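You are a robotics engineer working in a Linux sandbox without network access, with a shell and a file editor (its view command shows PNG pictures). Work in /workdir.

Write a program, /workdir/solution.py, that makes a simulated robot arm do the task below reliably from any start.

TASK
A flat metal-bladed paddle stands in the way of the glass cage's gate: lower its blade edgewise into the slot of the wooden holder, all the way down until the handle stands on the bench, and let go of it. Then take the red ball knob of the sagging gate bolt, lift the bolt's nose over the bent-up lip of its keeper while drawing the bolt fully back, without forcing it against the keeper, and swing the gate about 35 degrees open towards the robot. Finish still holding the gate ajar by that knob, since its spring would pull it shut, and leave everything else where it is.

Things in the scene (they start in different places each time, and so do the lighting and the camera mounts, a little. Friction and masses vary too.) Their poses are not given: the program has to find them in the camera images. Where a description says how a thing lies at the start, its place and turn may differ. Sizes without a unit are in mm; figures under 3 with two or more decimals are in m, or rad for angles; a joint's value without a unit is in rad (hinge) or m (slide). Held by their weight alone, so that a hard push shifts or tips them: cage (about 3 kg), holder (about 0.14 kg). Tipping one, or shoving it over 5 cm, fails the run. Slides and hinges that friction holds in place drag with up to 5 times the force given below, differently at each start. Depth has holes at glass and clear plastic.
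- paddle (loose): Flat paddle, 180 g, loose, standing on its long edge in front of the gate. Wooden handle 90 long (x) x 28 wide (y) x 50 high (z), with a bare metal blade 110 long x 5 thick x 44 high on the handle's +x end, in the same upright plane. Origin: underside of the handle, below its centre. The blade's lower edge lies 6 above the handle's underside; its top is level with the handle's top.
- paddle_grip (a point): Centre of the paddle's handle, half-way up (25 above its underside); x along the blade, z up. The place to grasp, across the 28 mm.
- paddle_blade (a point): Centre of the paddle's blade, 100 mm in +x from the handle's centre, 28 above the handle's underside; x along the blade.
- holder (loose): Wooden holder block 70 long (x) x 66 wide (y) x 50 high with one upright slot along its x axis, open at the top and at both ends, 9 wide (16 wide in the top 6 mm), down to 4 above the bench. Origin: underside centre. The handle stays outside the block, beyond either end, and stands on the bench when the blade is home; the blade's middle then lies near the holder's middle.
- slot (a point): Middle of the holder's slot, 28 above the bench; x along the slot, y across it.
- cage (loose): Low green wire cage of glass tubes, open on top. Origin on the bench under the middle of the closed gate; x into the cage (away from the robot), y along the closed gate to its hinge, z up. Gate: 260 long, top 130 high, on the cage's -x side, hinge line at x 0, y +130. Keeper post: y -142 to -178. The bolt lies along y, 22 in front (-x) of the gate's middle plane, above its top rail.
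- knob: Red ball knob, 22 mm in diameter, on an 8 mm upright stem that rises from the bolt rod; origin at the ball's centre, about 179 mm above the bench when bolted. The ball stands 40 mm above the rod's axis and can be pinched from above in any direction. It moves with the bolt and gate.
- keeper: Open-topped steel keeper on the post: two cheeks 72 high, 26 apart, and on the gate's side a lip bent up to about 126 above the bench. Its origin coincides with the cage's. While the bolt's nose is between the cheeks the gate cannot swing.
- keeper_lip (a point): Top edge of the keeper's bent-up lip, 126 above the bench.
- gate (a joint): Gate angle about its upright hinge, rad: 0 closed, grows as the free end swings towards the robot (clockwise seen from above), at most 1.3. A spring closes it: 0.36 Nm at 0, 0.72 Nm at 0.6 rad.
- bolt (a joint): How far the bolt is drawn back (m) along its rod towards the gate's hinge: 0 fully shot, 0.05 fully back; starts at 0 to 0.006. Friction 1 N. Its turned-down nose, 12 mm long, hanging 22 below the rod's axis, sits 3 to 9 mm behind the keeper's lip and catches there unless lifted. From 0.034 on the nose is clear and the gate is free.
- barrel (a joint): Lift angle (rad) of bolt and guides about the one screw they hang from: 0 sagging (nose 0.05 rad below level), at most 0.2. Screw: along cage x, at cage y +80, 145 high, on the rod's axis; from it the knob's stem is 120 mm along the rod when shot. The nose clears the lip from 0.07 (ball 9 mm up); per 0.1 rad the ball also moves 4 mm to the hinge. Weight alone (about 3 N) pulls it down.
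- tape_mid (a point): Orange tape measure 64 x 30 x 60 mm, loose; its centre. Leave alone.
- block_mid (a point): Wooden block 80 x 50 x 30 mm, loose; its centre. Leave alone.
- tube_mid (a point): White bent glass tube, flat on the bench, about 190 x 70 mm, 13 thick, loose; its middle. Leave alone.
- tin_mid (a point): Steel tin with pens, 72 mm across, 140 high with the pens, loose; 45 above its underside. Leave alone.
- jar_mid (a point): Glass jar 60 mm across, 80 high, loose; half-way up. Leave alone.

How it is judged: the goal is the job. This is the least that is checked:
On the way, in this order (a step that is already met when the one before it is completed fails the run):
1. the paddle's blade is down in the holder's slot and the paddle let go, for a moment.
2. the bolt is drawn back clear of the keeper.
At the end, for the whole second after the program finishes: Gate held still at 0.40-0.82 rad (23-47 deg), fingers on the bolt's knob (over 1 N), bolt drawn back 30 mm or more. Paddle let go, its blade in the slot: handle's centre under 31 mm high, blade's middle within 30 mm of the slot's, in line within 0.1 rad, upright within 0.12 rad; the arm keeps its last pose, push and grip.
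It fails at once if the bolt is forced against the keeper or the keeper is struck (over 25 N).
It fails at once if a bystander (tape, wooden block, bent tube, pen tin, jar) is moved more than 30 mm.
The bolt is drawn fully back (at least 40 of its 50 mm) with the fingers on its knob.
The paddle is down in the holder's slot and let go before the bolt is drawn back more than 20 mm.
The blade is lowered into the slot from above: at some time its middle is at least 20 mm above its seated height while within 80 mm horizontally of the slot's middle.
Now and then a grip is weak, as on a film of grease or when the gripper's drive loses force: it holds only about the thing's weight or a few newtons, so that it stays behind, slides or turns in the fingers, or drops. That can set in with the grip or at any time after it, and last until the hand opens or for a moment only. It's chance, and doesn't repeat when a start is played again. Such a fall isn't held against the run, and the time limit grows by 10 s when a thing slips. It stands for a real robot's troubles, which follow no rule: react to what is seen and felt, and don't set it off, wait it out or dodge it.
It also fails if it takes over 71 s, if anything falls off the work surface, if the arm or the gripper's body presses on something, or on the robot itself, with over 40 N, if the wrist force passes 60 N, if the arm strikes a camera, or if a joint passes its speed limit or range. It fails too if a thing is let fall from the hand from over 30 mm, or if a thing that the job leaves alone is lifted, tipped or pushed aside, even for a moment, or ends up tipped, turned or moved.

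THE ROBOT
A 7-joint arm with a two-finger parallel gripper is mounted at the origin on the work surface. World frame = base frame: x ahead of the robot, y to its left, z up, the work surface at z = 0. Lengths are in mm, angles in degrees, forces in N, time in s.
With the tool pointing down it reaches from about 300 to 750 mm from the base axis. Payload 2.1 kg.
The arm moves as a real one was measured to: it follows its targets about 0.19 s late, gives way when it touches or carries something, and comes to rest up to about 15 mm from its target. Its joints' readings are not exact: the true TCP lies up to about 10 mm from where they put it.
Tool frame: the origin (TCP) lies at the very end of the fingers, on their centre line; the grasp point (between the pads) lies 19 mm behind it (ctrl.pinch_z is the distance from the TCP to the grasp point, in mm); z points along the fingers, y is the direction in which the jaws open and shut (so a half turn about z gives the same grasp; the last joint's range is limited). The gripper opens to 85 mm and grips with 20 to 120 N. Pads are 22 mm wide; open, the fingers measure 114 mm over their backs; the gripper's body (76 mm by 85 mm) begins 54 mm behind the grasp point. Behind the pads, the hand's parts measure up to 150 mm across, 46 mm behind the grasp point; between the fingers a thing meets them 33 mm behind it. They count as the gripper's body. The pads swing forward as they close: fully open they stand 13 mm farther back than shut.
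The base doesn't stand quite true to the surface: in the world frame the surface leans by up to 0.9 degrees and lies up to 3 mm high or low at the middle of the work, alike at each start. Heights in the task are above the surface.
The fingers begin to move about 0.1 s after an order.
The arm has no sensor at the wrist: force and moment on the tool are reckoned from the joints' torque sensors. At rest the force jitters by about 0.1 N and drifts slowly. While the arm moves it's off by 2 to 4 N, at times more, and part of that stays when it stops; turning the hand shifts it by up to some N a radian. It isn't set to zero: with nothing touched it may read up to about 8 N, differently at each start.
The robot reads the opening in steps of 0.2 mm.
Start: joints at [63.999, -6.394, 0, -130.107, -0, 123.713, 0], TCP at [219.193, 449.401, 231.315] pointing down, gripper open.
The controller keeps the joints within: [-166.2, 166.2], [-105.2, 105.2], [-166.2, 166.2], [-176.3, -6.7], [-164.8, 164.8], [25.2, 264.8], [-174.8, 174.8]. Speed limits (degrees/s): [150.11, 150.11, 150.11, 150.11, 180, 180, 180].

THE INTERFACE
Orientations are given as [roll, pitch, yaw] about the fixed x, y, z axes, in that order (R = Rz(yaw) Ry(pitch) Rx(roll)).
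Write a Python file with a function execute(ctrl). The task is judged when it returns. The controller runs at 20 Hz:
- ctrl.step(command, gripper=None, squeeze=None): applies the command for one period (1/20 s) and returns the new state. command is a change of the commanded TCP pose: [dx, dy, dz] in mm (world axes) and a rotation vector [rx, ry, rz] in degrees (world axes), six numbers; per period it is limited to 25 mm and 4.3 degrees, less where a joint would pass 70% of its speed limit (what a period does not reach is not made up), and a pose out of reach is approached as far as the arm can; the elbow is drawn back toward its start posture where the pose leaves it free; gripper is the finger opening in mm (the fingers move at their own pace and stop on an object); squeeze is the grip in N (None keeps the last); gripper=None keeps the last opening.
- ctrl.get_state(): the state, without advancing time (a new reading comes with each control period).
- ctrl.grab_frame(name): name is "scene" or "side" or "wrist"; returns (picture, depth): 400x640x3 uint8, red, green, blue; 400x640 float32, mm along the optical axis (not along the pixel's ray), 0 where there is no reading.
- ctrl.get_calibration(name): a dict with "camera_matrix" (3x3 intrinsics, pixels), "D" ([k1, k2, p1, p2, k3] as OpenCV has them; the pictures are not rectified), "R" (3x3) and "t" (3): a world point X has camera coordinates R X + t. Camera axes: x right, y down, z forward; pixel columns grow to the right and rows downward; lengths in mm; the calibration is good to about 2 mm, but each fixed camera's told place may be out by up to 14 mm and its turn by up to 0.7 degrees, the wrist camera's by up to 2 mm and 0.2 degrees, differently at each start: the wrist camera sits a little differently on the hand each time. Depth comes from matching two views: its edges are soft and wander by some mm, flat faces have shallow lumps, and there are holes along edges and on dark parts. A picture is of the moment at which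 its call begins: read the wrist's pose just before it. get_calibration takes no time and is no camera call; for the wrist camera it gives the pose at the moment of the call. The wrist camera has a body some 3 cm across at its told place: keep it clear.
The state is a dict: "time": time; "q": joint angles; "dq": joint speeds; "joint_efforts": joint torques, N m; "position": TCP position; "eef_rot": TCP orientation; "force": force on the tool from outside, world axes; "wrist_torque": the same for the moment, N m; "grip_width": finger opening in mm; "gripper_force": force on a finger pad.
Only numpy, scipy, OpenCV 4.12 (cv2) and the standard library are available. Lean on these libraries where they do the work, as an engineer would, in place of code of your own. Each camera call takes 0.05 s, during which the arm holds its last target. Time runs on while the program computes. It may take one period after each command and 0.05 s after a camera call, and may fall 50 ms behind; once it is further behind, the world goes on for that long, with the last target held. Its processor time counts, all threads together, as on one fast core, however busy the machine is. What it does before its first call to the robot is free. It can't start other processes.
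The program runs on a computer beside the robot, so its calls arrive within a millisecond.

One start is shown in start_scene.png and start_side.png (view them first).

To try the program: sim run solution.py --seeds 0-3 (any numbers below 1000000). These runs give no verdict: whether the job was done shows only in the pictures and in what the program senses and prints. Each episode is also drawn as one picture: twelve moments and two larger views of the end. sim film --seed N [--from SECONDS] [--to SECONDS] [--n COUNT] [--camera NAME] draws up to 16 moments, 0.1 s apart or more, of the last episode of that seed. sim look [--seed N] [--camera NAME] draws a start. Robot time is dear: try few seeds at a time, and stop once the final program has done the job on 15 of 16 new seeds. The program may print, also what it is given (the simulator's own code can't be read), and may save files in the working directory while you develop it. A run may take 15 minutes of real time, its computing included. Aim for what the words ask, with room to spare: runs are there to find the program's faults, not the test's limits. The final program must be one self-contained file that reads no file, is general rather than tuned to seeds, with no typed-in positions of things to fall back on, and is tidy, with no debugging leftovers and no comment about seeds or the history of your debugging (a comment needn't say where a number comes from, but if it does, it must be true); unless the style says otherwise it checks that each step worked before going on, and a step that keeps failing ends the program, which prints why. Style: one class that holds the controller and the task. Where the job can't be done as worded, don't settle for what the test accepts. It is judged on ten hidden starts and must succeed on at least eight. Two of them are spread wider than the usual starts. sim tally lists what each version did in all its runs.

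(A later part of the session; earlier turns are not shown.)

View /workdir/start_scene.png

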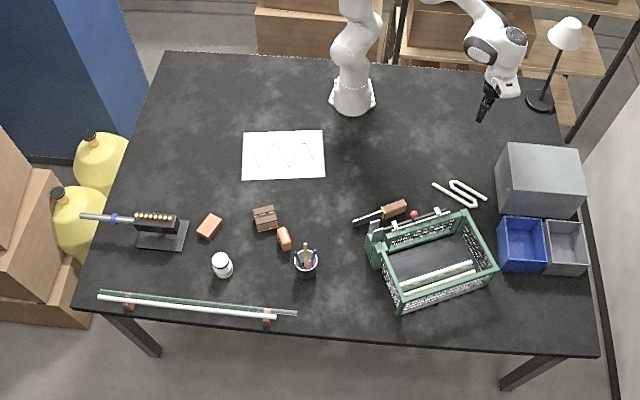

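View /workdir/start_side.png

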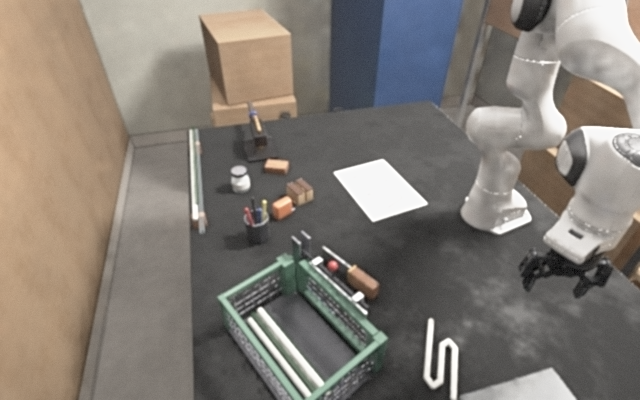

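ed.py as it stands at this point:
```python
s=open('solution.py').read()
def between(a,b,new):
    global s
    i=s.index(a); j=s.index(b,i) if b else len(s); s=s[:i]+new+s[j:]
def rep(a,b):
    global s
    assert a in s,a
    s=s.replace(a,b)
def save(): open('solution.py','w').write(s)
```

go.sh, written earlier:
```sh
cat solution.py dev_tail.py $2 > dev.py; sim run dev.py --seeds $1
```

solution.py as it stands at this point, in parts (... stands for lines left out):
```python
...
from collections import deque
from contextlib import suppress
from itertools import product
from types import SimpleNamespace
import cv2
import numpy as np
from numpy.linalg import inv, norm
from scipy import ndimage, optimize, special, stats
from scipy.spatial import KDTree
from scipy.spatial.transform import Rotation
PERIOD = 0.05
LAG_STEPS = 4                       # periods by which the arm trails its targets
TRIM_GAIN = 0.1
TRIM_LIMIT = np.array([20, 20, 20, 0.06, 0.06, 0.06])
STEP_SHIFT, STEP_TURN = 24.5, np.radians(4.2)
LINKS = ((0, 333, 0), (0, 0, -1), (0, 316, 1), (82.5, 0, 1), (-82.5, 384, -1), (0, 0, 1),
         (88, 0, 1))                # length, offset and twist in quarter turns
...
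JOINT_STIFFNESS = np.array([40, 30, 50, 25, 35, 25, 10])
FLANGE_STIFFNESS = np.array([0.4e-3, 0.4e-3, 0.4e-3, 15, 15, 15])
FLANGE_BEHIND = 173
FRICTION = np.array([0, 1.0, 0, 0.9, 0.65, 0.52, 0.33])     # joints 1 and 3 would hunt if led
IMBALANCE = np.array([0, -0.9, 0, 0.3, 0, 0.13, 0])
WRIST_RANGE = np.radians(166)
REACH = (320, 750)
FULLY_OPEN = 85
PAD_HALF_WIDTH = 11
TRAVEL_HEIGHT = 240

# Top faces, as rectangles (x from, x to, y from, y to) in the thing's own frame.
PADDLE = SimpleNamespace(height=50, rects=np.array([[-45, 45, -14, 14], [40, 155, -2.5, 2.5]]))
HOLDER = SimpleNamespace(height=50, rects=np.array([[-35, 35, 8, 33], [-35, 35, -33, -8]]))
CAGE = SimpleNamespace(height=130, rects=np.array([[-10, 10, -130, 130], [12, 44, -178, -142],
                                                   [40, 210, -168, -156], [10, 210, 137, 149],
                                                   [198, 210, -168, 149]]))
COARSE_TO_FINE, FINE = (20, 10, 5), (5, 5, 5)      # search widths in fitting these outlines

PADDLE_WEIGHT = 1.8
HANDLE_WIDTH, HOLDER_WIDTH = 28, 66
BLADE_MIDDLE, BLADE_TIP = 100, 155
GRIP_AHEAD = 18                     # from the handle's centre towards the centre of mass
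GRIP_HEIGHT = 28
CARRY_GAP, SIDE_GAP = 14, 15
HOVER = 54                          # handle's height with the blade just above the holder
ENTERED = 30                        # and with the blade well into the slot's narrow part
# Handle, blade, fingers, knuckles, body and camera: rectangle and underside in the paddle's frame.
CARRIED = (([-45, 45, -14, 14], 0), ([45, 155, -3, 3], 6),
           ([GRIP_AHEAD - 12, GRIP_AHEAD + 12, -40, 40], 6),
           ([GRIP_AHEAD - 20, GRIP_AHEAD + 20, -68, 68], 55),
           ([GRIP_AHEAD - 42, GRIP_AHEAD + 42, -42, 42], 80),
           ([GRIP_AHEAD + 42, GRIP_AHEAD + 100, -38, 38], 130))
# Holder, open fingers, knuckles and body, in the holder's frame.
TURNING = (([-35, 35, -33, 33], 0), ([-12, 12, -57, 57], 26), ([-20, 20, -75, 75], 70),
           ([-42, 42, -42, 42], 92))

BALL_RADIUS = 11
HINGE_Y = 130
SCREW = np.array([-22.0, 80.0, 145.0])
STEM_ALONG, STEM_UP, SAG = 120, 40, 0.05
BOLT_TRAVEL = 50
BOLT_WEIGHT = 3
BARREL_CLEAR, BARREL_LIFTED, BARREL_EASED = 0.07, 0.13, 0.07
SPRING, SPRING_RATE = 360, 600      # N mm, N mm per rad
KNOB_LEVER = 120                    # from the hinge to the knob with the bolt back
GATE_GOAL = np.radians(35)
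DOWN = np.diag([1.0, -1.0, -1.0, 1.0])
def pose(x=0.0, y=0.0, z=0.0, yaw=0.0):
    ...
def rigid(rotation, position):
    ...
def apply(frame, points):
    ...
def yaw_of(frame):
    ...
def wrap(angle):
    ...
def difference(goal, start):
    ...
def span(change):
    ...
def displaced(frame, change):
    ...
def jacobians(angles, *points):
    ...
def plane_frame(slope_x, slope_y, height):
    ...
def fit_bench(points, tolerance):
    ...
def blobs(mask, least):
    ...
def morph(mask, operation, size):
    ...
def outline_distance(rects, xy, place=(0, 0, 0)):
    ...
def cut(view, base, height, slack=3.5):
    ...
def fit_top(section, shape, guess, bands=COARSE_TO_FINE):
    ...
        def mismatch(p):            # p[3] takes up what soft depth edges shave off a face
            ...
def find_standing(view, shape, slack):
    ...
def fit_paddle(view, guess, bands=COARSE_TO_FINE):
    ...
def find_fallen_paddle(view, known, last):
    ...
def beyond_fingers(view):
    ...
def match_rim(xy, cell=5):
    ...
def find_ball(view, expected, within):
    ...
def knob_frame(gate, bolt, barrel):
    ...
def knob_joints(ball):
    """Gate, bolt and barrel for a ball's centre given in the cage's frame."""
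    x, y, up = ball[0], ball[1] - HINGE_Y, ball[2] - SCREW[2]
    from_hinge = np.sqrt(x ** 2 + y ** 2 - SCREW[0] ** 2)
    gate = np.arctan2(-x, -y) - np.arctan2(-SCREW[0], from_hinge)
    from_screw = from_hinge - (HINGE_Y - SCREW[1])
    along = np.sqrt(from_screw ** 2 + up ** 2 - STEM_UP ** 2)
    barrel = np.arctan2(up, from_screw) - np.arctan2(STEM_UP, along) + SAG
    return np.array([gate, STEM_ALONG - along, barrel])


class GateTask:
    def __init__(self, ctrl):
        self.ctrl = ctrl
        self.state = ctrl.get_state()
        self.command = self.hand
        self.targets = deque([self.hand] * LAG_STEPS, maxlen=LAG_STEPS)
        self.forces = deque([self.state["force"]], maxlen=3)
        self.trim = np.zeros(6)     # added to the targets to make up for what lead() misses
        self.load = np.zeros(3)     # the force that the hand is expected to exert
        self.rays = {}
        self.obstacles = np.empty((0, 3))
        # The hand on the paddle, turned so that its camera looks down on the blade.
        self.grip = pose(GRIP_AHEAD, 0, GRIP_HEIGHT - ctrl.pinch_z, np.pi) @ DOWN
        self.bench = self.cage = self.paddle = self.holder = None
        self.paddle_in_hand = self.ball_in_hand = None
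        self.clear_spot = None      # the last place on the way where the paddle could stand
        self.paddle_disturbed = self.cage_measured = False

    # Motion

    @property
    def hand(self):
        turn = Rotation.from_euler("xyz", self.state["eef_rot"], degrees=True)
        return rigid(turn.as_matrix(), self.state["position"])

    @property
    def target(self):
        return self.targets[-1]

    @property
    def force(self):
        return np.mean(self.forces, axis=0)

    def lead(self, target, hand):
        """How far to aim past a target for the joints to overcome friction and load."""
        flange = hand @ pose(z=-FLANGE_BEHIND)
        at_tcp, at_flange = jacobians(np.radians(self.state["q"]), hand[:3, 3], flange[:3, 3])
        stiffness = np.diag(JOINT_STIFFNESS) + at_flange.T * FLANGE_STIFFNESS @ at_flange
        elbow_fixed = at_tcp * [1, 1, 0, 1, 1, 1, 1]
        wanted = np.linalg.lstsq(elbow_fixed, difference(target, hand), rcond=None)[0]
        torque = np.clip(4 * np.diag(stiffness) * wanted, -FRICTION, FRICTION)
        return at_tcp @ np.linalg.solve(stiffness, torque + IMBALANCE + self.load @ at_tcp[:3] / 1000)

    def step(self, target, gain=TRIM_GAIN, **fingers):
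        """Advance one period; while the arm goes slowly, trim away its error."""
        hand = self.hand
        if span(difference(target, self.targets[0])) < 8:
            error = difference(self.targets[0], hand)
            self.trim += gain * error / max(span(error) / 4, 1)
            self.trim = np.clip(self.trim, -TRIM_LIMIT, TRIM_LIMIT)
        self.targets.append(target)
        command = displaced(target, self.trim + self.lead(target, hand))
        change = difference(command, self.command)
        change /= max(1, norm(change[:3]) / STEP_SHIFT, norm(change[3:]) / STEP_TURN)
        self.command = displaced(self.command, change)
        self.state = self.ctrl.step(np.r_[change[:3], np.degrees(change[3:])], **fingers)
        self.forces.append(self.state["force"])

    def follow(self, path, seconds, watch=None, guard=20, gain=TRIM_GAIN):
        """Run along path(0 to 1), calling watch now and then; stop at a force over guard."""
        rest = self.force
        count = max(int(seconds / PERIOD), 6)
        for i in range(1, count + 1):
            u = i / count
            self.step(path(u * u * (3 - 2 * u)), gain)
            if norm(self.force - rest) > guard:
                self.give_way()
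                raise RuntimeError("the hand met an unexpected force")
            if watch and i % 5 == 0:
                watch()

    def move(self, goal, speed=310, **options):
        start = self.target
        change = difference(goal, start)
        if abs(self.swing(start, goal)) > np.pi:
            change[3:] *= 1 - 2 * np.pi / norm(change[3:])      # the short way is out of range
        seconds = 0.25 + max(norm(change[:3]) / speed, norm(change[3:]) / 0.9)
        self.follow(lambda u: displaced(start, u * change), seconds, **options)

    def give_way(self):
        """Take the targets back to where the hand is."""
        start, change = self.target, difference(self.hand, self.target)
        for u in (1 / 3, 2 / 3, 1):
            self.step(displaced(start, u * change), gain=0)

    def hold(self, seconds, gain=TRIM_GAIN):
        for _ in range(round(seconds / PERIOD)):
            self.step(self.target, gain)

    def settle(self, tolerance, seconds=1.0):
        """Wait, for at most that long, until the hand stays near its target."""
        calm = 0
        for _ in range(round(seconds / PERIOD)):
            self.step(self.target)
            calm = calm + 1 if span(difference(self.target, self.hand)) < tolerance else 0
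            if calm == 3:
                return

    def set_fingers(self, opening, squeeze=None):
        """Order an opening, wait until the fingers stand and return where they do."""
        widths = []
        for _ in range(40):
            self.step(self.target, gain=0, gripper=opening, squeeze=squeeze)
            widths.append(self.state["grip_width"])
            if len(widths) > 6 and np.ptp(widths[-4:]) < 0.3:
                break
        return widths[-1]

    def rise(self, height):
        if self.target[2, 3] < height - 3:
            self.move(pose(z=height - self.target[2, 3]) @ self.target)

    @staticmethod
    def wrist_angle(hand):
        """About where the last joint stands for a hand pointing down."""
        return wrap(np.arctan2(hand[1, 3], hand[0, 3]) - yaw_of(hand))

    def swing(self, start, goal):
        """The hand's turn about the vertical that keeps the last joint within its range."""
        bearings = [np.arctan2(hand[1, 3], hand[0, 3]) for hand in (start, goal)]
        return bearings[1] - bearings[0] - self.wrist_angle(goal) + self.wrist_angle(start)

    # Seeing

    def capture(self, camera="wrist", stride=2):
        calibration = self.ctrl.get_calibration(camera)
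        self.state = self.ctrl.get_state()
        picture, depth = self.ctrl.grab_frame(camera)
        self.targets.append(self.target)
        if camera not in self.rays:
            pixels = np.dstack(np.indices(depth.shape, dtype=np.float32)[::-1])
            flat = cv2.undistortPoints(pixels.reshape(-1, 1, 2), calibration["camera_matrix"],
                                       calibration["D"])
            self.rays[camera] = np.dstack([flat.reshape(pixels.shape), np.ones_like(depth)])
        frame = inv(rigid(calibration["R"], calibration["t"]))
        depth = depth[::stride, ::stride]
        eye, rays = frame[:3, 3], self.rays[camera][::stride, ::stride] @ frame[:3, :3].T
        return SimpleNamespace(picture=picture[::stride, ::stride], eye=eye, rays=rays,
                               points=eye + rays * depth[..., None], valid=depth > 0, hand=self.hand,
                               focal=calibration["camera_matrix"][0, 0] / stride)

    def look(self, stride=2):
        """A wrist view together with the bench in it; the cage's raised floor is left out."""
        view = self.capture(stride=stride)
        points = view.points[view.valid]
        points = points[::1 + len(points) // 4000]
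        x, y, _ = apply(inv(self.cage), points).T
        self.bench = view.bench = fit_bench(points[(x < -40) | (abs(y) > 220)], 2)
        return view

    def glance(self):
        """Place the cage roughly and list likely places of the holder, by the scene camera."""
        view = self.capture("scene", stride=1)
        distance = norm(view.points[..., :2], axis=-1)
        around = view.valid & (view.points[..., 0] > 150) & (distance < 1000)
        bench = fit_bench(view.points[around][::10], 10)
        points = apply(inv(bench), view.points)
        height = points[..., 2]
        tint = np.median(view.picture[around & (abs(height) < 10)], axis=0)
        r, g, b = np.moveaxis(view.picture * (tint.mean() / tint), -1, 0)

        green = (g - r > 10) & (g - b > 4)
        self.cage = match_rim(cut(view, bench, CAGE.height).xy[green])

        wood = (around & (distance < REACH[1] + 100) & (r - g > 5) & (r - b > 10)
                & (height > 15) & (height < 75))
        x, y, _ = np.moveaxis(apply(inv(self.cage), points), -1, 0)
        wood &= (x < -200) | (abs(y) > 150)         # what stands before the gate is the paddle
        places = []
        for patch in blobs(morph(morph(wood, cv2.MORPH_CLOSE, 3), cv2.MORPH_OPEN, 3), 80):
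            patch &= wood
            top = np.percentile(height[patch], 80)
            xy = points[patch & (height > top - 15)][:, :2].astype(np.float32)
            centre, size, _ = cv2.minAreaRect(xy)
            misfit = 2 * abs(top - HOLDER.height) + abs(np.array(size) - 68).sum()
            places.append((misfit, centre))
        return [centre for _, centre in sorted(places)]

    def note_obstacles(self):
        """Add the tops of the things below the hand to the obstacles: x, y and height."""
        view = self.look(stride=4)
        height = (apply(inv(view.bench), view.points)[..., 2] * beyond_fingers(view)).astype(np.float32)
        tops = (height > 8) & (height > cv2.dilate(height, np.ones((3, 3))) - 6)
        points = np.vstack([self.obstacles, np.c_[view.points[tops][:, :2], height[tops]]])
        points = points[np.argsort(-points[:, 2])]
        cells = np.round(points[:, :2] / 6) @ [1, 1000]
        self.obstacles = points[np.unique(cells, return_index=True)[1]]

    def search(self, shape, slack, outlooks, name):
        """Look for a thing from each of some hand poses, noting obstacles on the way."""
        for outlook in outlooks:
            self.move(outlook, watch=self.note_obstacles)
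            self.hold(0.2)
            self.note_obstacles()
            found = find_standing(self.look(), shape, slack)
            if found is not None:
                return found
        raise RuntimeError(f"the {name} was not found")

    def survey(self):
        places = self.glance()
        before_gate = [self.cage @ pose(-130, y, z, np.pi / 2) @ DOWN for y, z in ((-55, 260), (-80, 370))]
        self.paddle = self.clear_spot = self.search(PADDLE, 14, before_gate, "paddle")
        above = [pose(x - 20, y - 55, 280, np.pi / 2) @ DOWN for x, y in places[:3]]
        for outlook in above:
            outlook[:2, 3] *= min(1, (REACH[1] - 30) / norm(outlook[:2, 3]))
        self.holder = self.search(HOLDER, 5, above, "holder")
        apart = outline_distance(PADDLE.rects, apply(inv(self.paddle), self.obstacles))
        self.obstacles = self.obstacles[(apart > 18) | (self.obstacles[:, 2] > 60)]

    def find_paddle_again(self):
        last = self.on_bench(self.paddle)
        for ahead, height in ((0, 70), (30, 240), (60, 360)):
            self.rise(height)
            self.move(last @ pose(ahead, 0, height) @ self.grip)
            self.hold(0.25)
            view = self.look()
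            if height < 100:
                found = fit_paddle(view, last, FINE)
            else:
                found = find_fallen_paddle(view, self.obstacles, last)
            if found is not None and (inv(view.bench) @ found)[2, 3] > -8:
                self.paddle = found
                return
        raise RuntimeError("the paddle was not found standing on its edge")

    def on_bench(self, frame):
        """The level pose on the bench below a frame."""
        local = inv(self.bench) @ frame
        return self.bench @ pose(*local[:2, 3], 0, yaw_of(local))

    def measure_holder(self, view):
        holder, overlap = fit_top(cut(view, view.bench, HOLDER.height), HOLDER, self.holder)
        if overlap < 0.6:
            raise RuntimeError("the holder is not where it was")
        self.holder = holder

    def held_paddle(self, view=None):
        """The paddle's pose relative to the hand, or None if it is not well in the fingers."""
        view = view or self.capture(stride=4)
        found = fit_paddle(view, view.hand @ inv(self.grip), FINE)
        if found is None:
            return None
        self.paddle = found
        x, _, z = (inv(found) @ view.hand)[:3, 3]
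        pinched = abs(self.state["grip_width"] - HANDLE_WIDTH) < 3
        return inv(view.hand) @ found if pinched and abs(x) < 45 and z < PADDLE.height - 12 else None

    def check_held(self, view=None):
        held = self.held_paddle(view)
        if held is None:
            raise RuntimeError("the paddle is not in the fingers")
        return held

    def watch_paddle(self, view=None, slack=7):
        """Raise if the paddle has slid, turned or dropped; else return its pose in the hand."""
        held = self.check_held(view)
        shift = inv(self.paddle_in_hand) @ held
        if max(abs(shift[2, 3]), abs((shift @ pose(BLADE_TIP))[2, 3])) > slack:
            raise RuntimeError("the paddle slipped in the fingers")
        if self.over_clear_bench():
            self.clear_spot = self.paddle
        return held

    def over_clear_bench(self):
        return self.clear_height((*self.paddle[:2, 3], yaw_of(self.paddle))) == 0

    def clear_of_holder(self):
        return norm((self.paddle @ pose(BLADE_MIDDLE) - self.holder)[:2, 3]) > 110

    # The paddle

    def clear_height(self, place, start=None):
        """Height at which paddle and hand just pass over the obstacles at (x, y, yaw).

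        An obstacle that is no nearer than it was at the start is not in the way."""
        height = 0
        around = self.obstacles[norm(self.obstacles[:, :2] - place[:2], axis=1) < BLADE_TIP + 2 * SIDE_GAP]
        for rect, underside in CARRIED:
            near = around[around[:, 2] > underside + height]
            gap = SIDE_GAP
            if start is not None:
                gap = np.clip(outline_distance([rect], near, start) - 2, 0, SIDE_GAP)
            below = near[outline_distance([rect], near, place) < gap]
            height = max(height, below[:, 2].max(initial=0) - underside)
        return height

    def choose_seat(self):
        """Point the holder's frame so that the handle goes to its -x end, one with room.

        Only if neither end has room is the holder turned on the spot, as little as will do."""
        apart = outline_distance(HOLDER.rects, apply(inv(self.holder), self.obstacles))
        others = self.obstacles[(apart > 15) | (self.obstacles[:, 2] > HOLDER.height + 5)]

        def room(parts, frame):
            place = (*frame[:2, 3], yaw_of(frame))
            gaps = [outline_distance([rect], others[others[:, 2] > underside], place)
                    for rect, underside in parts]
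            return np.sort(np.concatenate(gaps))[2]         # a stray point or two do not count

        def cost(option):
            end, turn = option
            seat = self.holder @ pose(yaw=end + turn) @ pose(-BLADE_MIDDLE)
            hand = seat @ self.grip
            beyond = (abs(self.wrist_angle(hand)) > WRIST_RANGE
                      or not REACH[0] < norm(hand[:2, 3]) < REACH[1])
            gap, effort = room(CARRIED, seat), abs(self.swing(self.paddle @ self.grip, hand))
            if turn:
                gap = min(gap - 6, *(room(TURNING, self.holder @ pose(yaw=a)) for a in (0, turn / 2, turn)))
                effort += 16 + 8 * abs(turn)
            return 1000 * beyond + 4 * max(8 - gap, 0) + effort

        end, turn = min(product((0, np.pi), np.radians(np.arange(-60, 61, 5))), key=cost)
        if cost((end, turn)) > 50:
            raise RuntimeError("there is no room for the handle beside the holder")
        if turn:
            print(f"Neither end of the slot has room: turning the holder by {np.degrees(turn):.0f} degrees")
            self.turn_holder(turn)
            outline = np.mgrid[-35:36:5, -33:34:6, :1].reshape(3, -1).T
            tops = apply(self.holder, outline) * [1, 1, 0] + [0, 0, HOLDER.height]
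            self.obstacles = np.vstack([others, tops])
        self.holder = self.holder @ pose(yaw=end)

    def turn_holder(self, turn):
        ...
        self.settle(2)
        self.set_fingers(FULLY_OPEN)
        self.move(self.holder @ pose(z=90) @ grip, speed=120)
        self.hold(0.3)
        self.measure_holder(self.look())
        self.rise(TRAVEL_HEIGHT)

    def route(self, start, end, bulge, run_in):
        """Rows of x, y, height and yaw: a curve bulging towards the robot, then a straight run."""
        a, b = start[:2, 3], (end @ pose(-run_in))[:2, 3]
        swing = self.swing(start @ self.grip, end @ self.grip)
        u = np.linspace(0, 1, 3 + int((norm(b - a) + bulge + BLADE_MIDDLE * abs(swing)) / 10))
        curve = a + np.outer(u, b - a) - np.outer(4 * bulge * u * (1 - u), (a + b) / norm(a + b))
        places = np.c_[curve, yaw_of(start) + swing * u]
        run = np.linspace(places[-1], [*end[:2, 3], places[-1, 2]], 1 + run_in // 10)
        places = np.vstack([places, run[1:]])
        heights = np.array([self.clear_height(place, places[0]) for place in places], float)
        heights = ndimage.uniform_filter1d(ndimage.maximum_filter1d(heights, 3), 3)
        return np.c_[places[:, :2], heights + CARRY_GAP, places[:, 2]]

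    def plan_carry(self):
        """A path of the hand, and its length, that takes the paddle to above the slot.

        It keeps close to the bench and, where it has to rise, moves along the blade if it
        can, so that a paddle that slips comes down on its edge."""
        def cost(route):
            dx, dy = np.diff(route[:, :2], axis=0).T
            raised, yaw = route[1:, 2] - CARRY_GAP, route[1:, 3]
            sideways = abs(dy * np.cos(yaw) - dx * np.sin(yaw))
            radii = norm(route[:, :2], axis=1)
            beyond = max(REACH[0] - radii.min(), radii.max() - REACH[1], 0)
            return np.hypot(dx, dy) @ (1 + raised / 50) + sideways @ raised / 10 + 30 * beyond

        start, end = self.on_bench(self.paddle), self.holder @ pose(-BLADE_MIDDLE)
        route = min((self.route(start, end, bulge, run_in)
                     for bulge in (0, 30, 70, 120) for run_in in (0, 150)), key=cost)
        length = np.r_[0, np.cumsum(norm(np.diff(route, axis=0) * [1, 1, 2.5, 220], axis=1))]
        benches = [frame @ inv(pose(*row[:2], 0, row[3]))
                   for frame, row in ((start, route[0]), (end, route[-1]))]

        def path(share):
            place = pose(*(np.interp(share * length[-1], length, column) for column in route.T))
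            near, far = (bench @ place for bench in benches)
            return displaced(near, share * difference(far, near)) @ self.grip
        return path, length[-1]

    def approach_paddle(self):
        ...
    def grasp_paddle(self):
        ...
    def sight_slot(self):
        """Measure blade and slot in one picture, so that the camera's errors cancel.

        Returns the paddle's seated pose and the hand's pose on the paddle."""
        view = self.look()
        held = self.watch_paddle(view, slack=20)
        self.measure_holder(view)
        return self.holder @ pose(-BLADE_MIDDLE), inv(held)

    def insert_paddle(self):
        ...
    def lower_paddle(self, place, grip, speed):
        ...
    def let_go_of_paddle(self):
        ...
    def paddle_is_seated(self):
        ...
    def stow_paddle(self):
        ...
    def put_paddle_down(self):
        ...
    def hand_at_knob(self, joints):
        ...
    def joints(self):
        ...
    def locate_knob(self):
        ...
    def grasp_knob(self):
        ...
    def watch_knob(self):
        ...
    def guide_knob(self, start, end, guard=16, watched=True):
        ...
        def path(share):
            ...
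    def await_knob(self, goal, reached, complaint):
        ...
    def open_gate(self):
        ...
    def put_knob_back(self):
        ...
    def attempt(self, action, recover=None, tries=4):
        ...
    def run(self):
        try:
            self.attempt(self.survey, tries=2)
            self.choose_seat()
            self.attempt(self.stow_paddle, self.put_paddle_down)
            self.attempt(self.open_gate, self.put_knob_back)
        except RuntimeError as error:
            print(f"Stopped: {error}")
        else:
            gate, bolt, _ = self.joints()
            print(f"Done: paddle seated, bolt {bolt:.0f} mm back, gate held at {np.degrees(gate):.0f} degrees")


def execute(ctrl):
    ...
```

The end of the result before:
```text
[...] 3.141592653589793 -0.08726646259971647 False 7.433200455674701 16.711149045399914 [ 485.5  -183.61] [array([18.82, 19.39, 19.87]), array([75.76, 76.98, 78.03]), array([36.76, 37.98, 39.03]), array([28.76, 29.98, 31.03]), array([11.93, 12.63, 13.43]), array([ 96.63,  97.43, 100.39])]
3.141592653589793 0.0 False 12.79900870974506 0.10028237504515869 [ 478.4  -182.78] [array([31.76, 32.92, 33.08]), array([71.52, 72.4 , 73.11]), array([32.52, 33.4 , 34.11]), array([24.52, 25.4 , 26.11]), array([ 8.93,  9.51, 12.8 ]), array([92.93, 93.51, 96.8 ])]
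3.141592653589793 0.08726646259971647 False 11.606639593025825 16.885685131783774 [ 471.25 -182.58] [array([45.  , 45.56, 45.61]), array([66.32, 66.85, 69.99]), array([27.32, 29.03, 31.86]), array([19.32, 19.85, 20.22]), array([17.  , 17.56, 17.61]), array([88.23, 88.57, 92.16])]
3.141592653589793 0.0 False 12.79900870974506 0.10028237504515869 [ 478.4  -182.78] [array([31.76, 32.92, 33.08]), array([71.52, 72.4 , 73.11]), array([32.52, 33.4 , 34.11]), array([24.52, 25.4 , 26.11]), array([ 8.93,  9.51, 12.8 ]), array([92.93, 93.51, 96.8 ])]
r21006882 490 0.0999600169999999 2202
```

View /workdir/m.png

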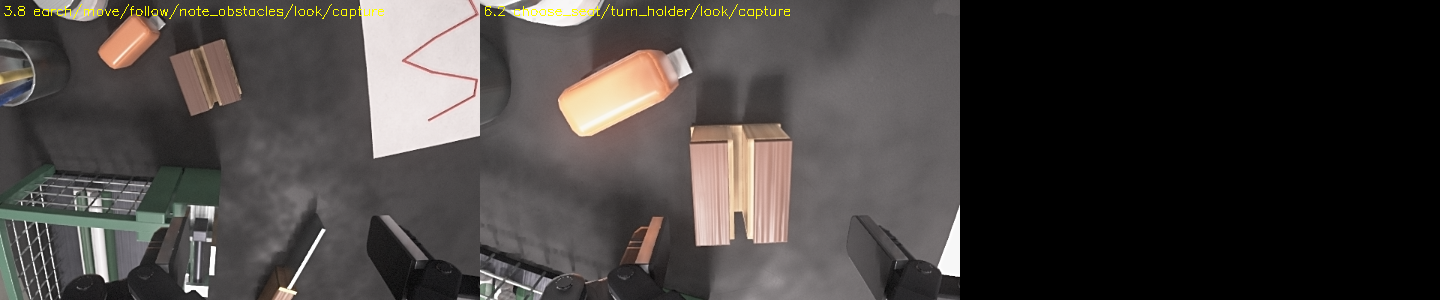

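```bash
cd /workdir; python3 - <<'E'
from ed import *
rep("[[-35, 35, 8, 33], [-35, 35, -33, -8]]","[[-35, 35, 8, 31], [-35, 35, -31, -8]]")
rep("HANDLE_WIDTH, HOLDER_WIDTH = 28, 66\n","HANDLE_WIDTH = 28\nHOLDER_WIDTH = 62                   # above its foot\n")
rep("[GRIP_AHEAD - 42, GRIP_AHEAD + 42, -42, 42]","[GRIP_AHEAD - 38, GRIP_AHEAD + 38, -42, 42]")
rep("[GRIP_AHEAD + 42, GRIP","[GRIP_AHEAD + 38, GRIP"); rep("[-42, 42, -42, 42]","[-38, 38, -42, 42]")
rep("""            end, turn = option
            seat = self.holder @ pose(yaw=end + turn) @ pose(-BLADE_MIDDLE)
""","""            end, turn, closer = option
            seat = self.holder @ pose(yaw=end + turn) @ pose(closer - BLADE_MIDDLE)
""")
rep("max(8 - gap, 0) + effort","max(8 - gap, 0) + max(20 - gap, 0) / 8 + closer / 20 + effort")
rep("""        end, turn = min(product((0, np.pi), np.radians(np.arange(-60, 61, 5))), key=cost)
        if cost((end, turn)) > 50:
""","""        best = min(product((0, np.pi), np.radians(np.arange(-60, 61, 5)), (0, 11)), key=cost)
        if cost(best) > 50:
""")
rep("""        if turn:
            print(""","""        end, turn, closer = best
        self.stand_off = BLADE_MIDDLE - closer
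        if turn:
            print(""")
rep("self.holder @ pose(-BLADE_MIDDLE)","self.seat")
rep("holder @ pose(-BLADE_MIDDLE)","holder @ pose(-self.stand_off)")
rep("        seat = self.seat\n        self.move(seat @","        self.move(self.seat @")
rep("    # The paddle\n\n",'''    # The paddle

    @property
    def seat(self):
        """The paddle's pose when it is home."""
        return self.holder @ pose(-self.stand_off)

''')
rep("        self.clear_spot = None ","        self.stand_off = None       # from the holder's middle to that of the seated handle\n        self.clear_spot = None ")
between("    def clear_height","    def choose_seat",'''    def clear_height(self, place, ends=()):
        """Height at which paddle and hand just pass over the obstacles at (x, y, yaw).

        The hand's upper parts may come as near to an obstacle as at the ends of the route."""
        height = 0
        around = self.obstacles[norm(self.obstacles[:, :2] - place[:2], axis=1) < BLADE_TIP + 2 * SIDE_GAP]
        for rect, underside in CARRIED:
            near = around[around[:, 2] > underside + height]
            near = near[outline_distance([rect], near, place) < SIDE_GAP]
            for end in ends if underside > HOLDER.height and len(near) else ():
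                allowed = np.maximum(outline_distance([rect], near, end) - 3, 3)
                near = near[outline_distance([rect], near, place) < allowed]
            height = max(height, near[:, 2].max(initial=0) - underside)
        return height

''')
rep("self.clear_height(place, places[0])","self.clear_height(place, places[[0, -1]])")
rep("            self.choose_seat()\n","            self.attempt(self.choose_seat, self.back_off, tries=2)\n")
rep("    def route(",'''    def back_off(self):
        self.set_fingers(FULLY_OPEN)
        self.rise(TRAVEL_HEIGHT)

    def route(''')
save()
E
rm d/r*; sh go.sh 13,23,24,32 | grep -v -e drawn -e printed; python3 st.py 4; python3 pl.py; cp $(ls -t pics/film_*_23.png|head -1) a.png
```

View /workdir/m.png

View /workdir/a.png

```text
seed 13: ran (38.33 s, 0.53 s of it while the program computed)
  peaks (forces smoothed over 0.04 s; joint_speed as a share of its limit): {'wrist_N': 8.9, 'joint_speed': 0.39}
    Done: paddle seated, bolt 50 mm back, gate held at 36 degrees
    /workdir/d/r21126690 end 36.9083 [ 0.63 50.1   0.06]
seed 23: ran (51.19 s, 0.54 s of it while the program computed)
  peaks (forces smoothed over 0.04 s; joint_speed as a share of its limit): {'wrist_N': 8.77, 'joint_speed': 0.35}
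    Neither end of the slot has room: turning the holder by -45 degrees
    Done: paddle seated, bolt 50 mm back, gate held at 36 degrees
    /workdir/d/r21146048 end 49.75 [ 0.62 49.56  0.07]
seed 24: ran (34.49 s, 0.49 s of it while the program computed)
  peaks (forces smoothed over 0.04 s; joint_speed as a share of its limit): {'wrist_N': 8.94, 'joint_speed': 0.34}
    Done: paddle seated, bolt 48 mm back, gate held at 36 degrees
    /workdir/d/r21120330 end 33.0 [ 0.63 48.17  0.06]
seed 32: ran (39.72 s, 0.42 s of it while the program computed)
  peaks (forces smoothed over 0.04 s; joint_speed as a share of its limit): {'wrist_N': 10.9, 'joint_speed': 0.34}
    Done: paddle seated, bolt 48 mm back, gate held at 36 degrees
    /workdir/d/r21163700 end 38.275 [ 0.62 48.25  0.07]
4 run
r21120330 entry [ -0.1  -0.0] all 0.7 Fz 2.0 carry z [ 23.6  29.1  80.8] q7 -123 0 grip in cage [-125.4 -22.1] -14 bolt -0.3..48.3 barrel 0.13-0.14 gate -0.002
r21126690 entry [  0.2   0.3] all 1.0 Fz 1.9 carry z [ 28.5 120.9 201.6] q7 -120 0 grip in cage [-144.2  10.4] -16 bolt 4.0..50.2 barrel 0.14-0.15 gate -0.001
r21146048 entry [  0.2   0.2] all 1.0 Fz 2.8 carry z [ 24.8  29.3  75.9] q7 -125 113 grip in cage [-122.1   0.2] -9 bolt 2.7..49.6 barrel 0.14-0.14 gate -0.002
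r21163700 entry [ -0.1  -0.1] all 1.0 Fz 2.2 carry z [ 20.3  27.6  73.3] q7 -137 -0 grip in cage [-115.8   9.2] 7 bolt -2.0..48.4 barrel 0.14-0.15 gate -0.002
r21120330 347 0.07403321699999998 2231
r21126690 864 0.10531552100000008 2379
Neither end of the slot has room: turning the holder by -45 degrees
r21146048 1260 0.2324754389999999 2654
r21163700 757 0.13447346400000004 2413
```

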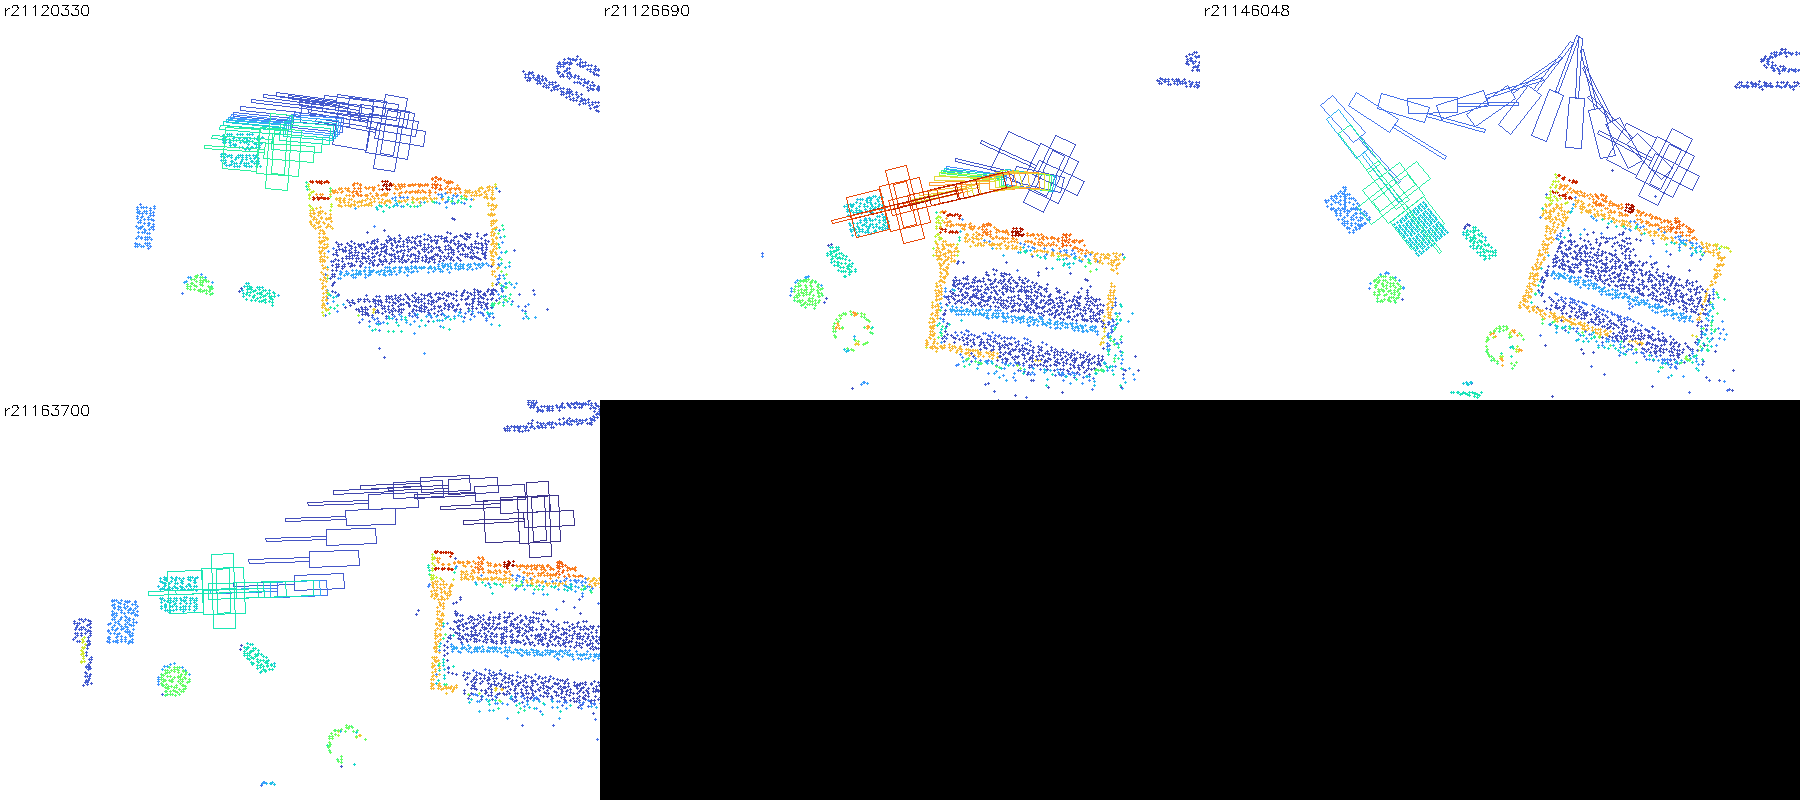

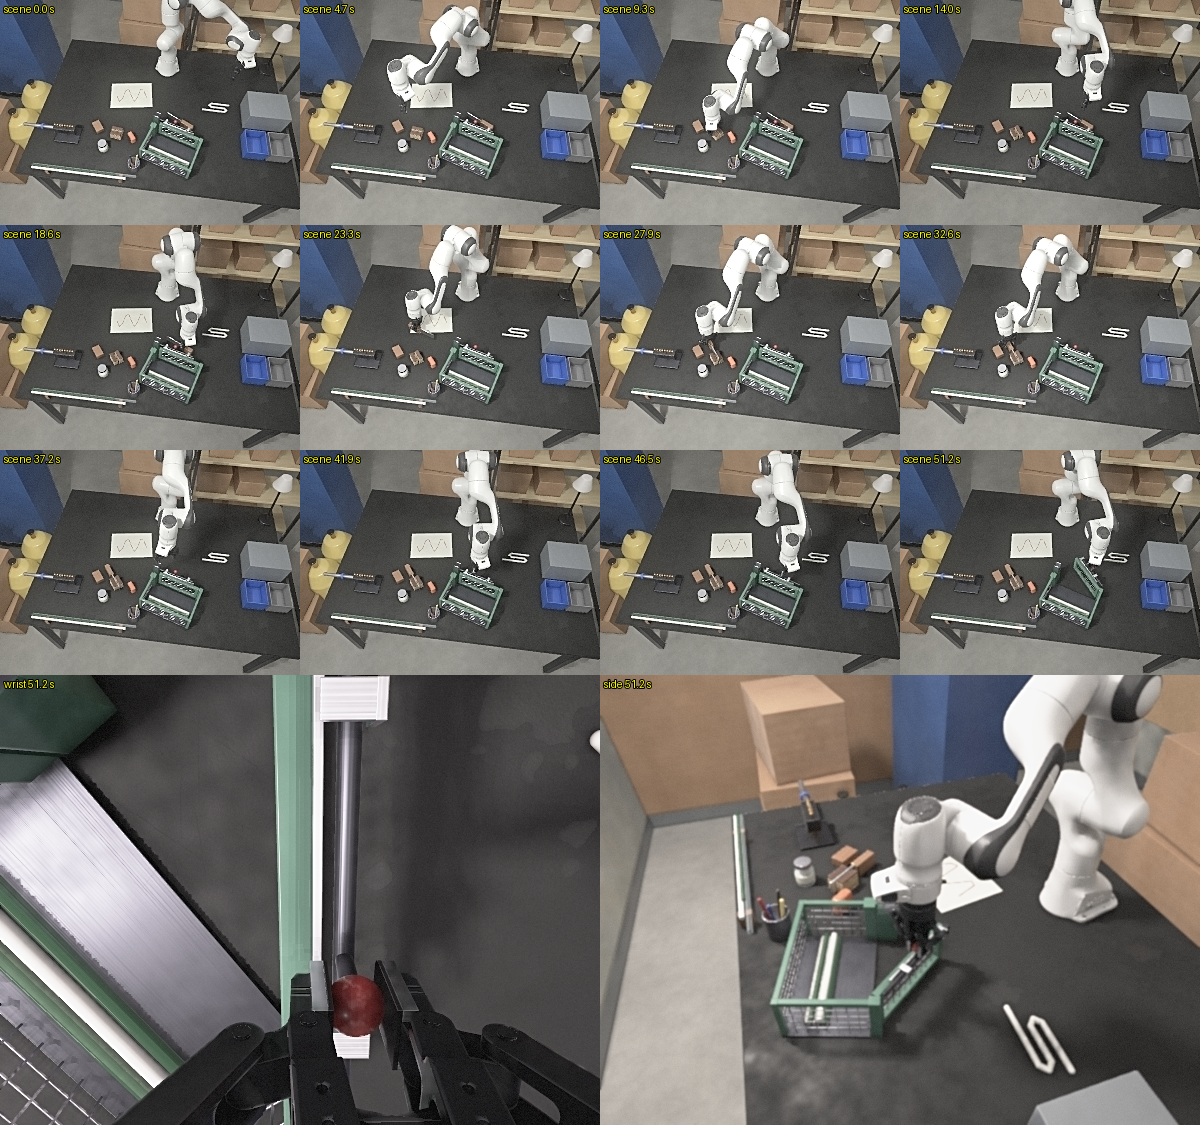

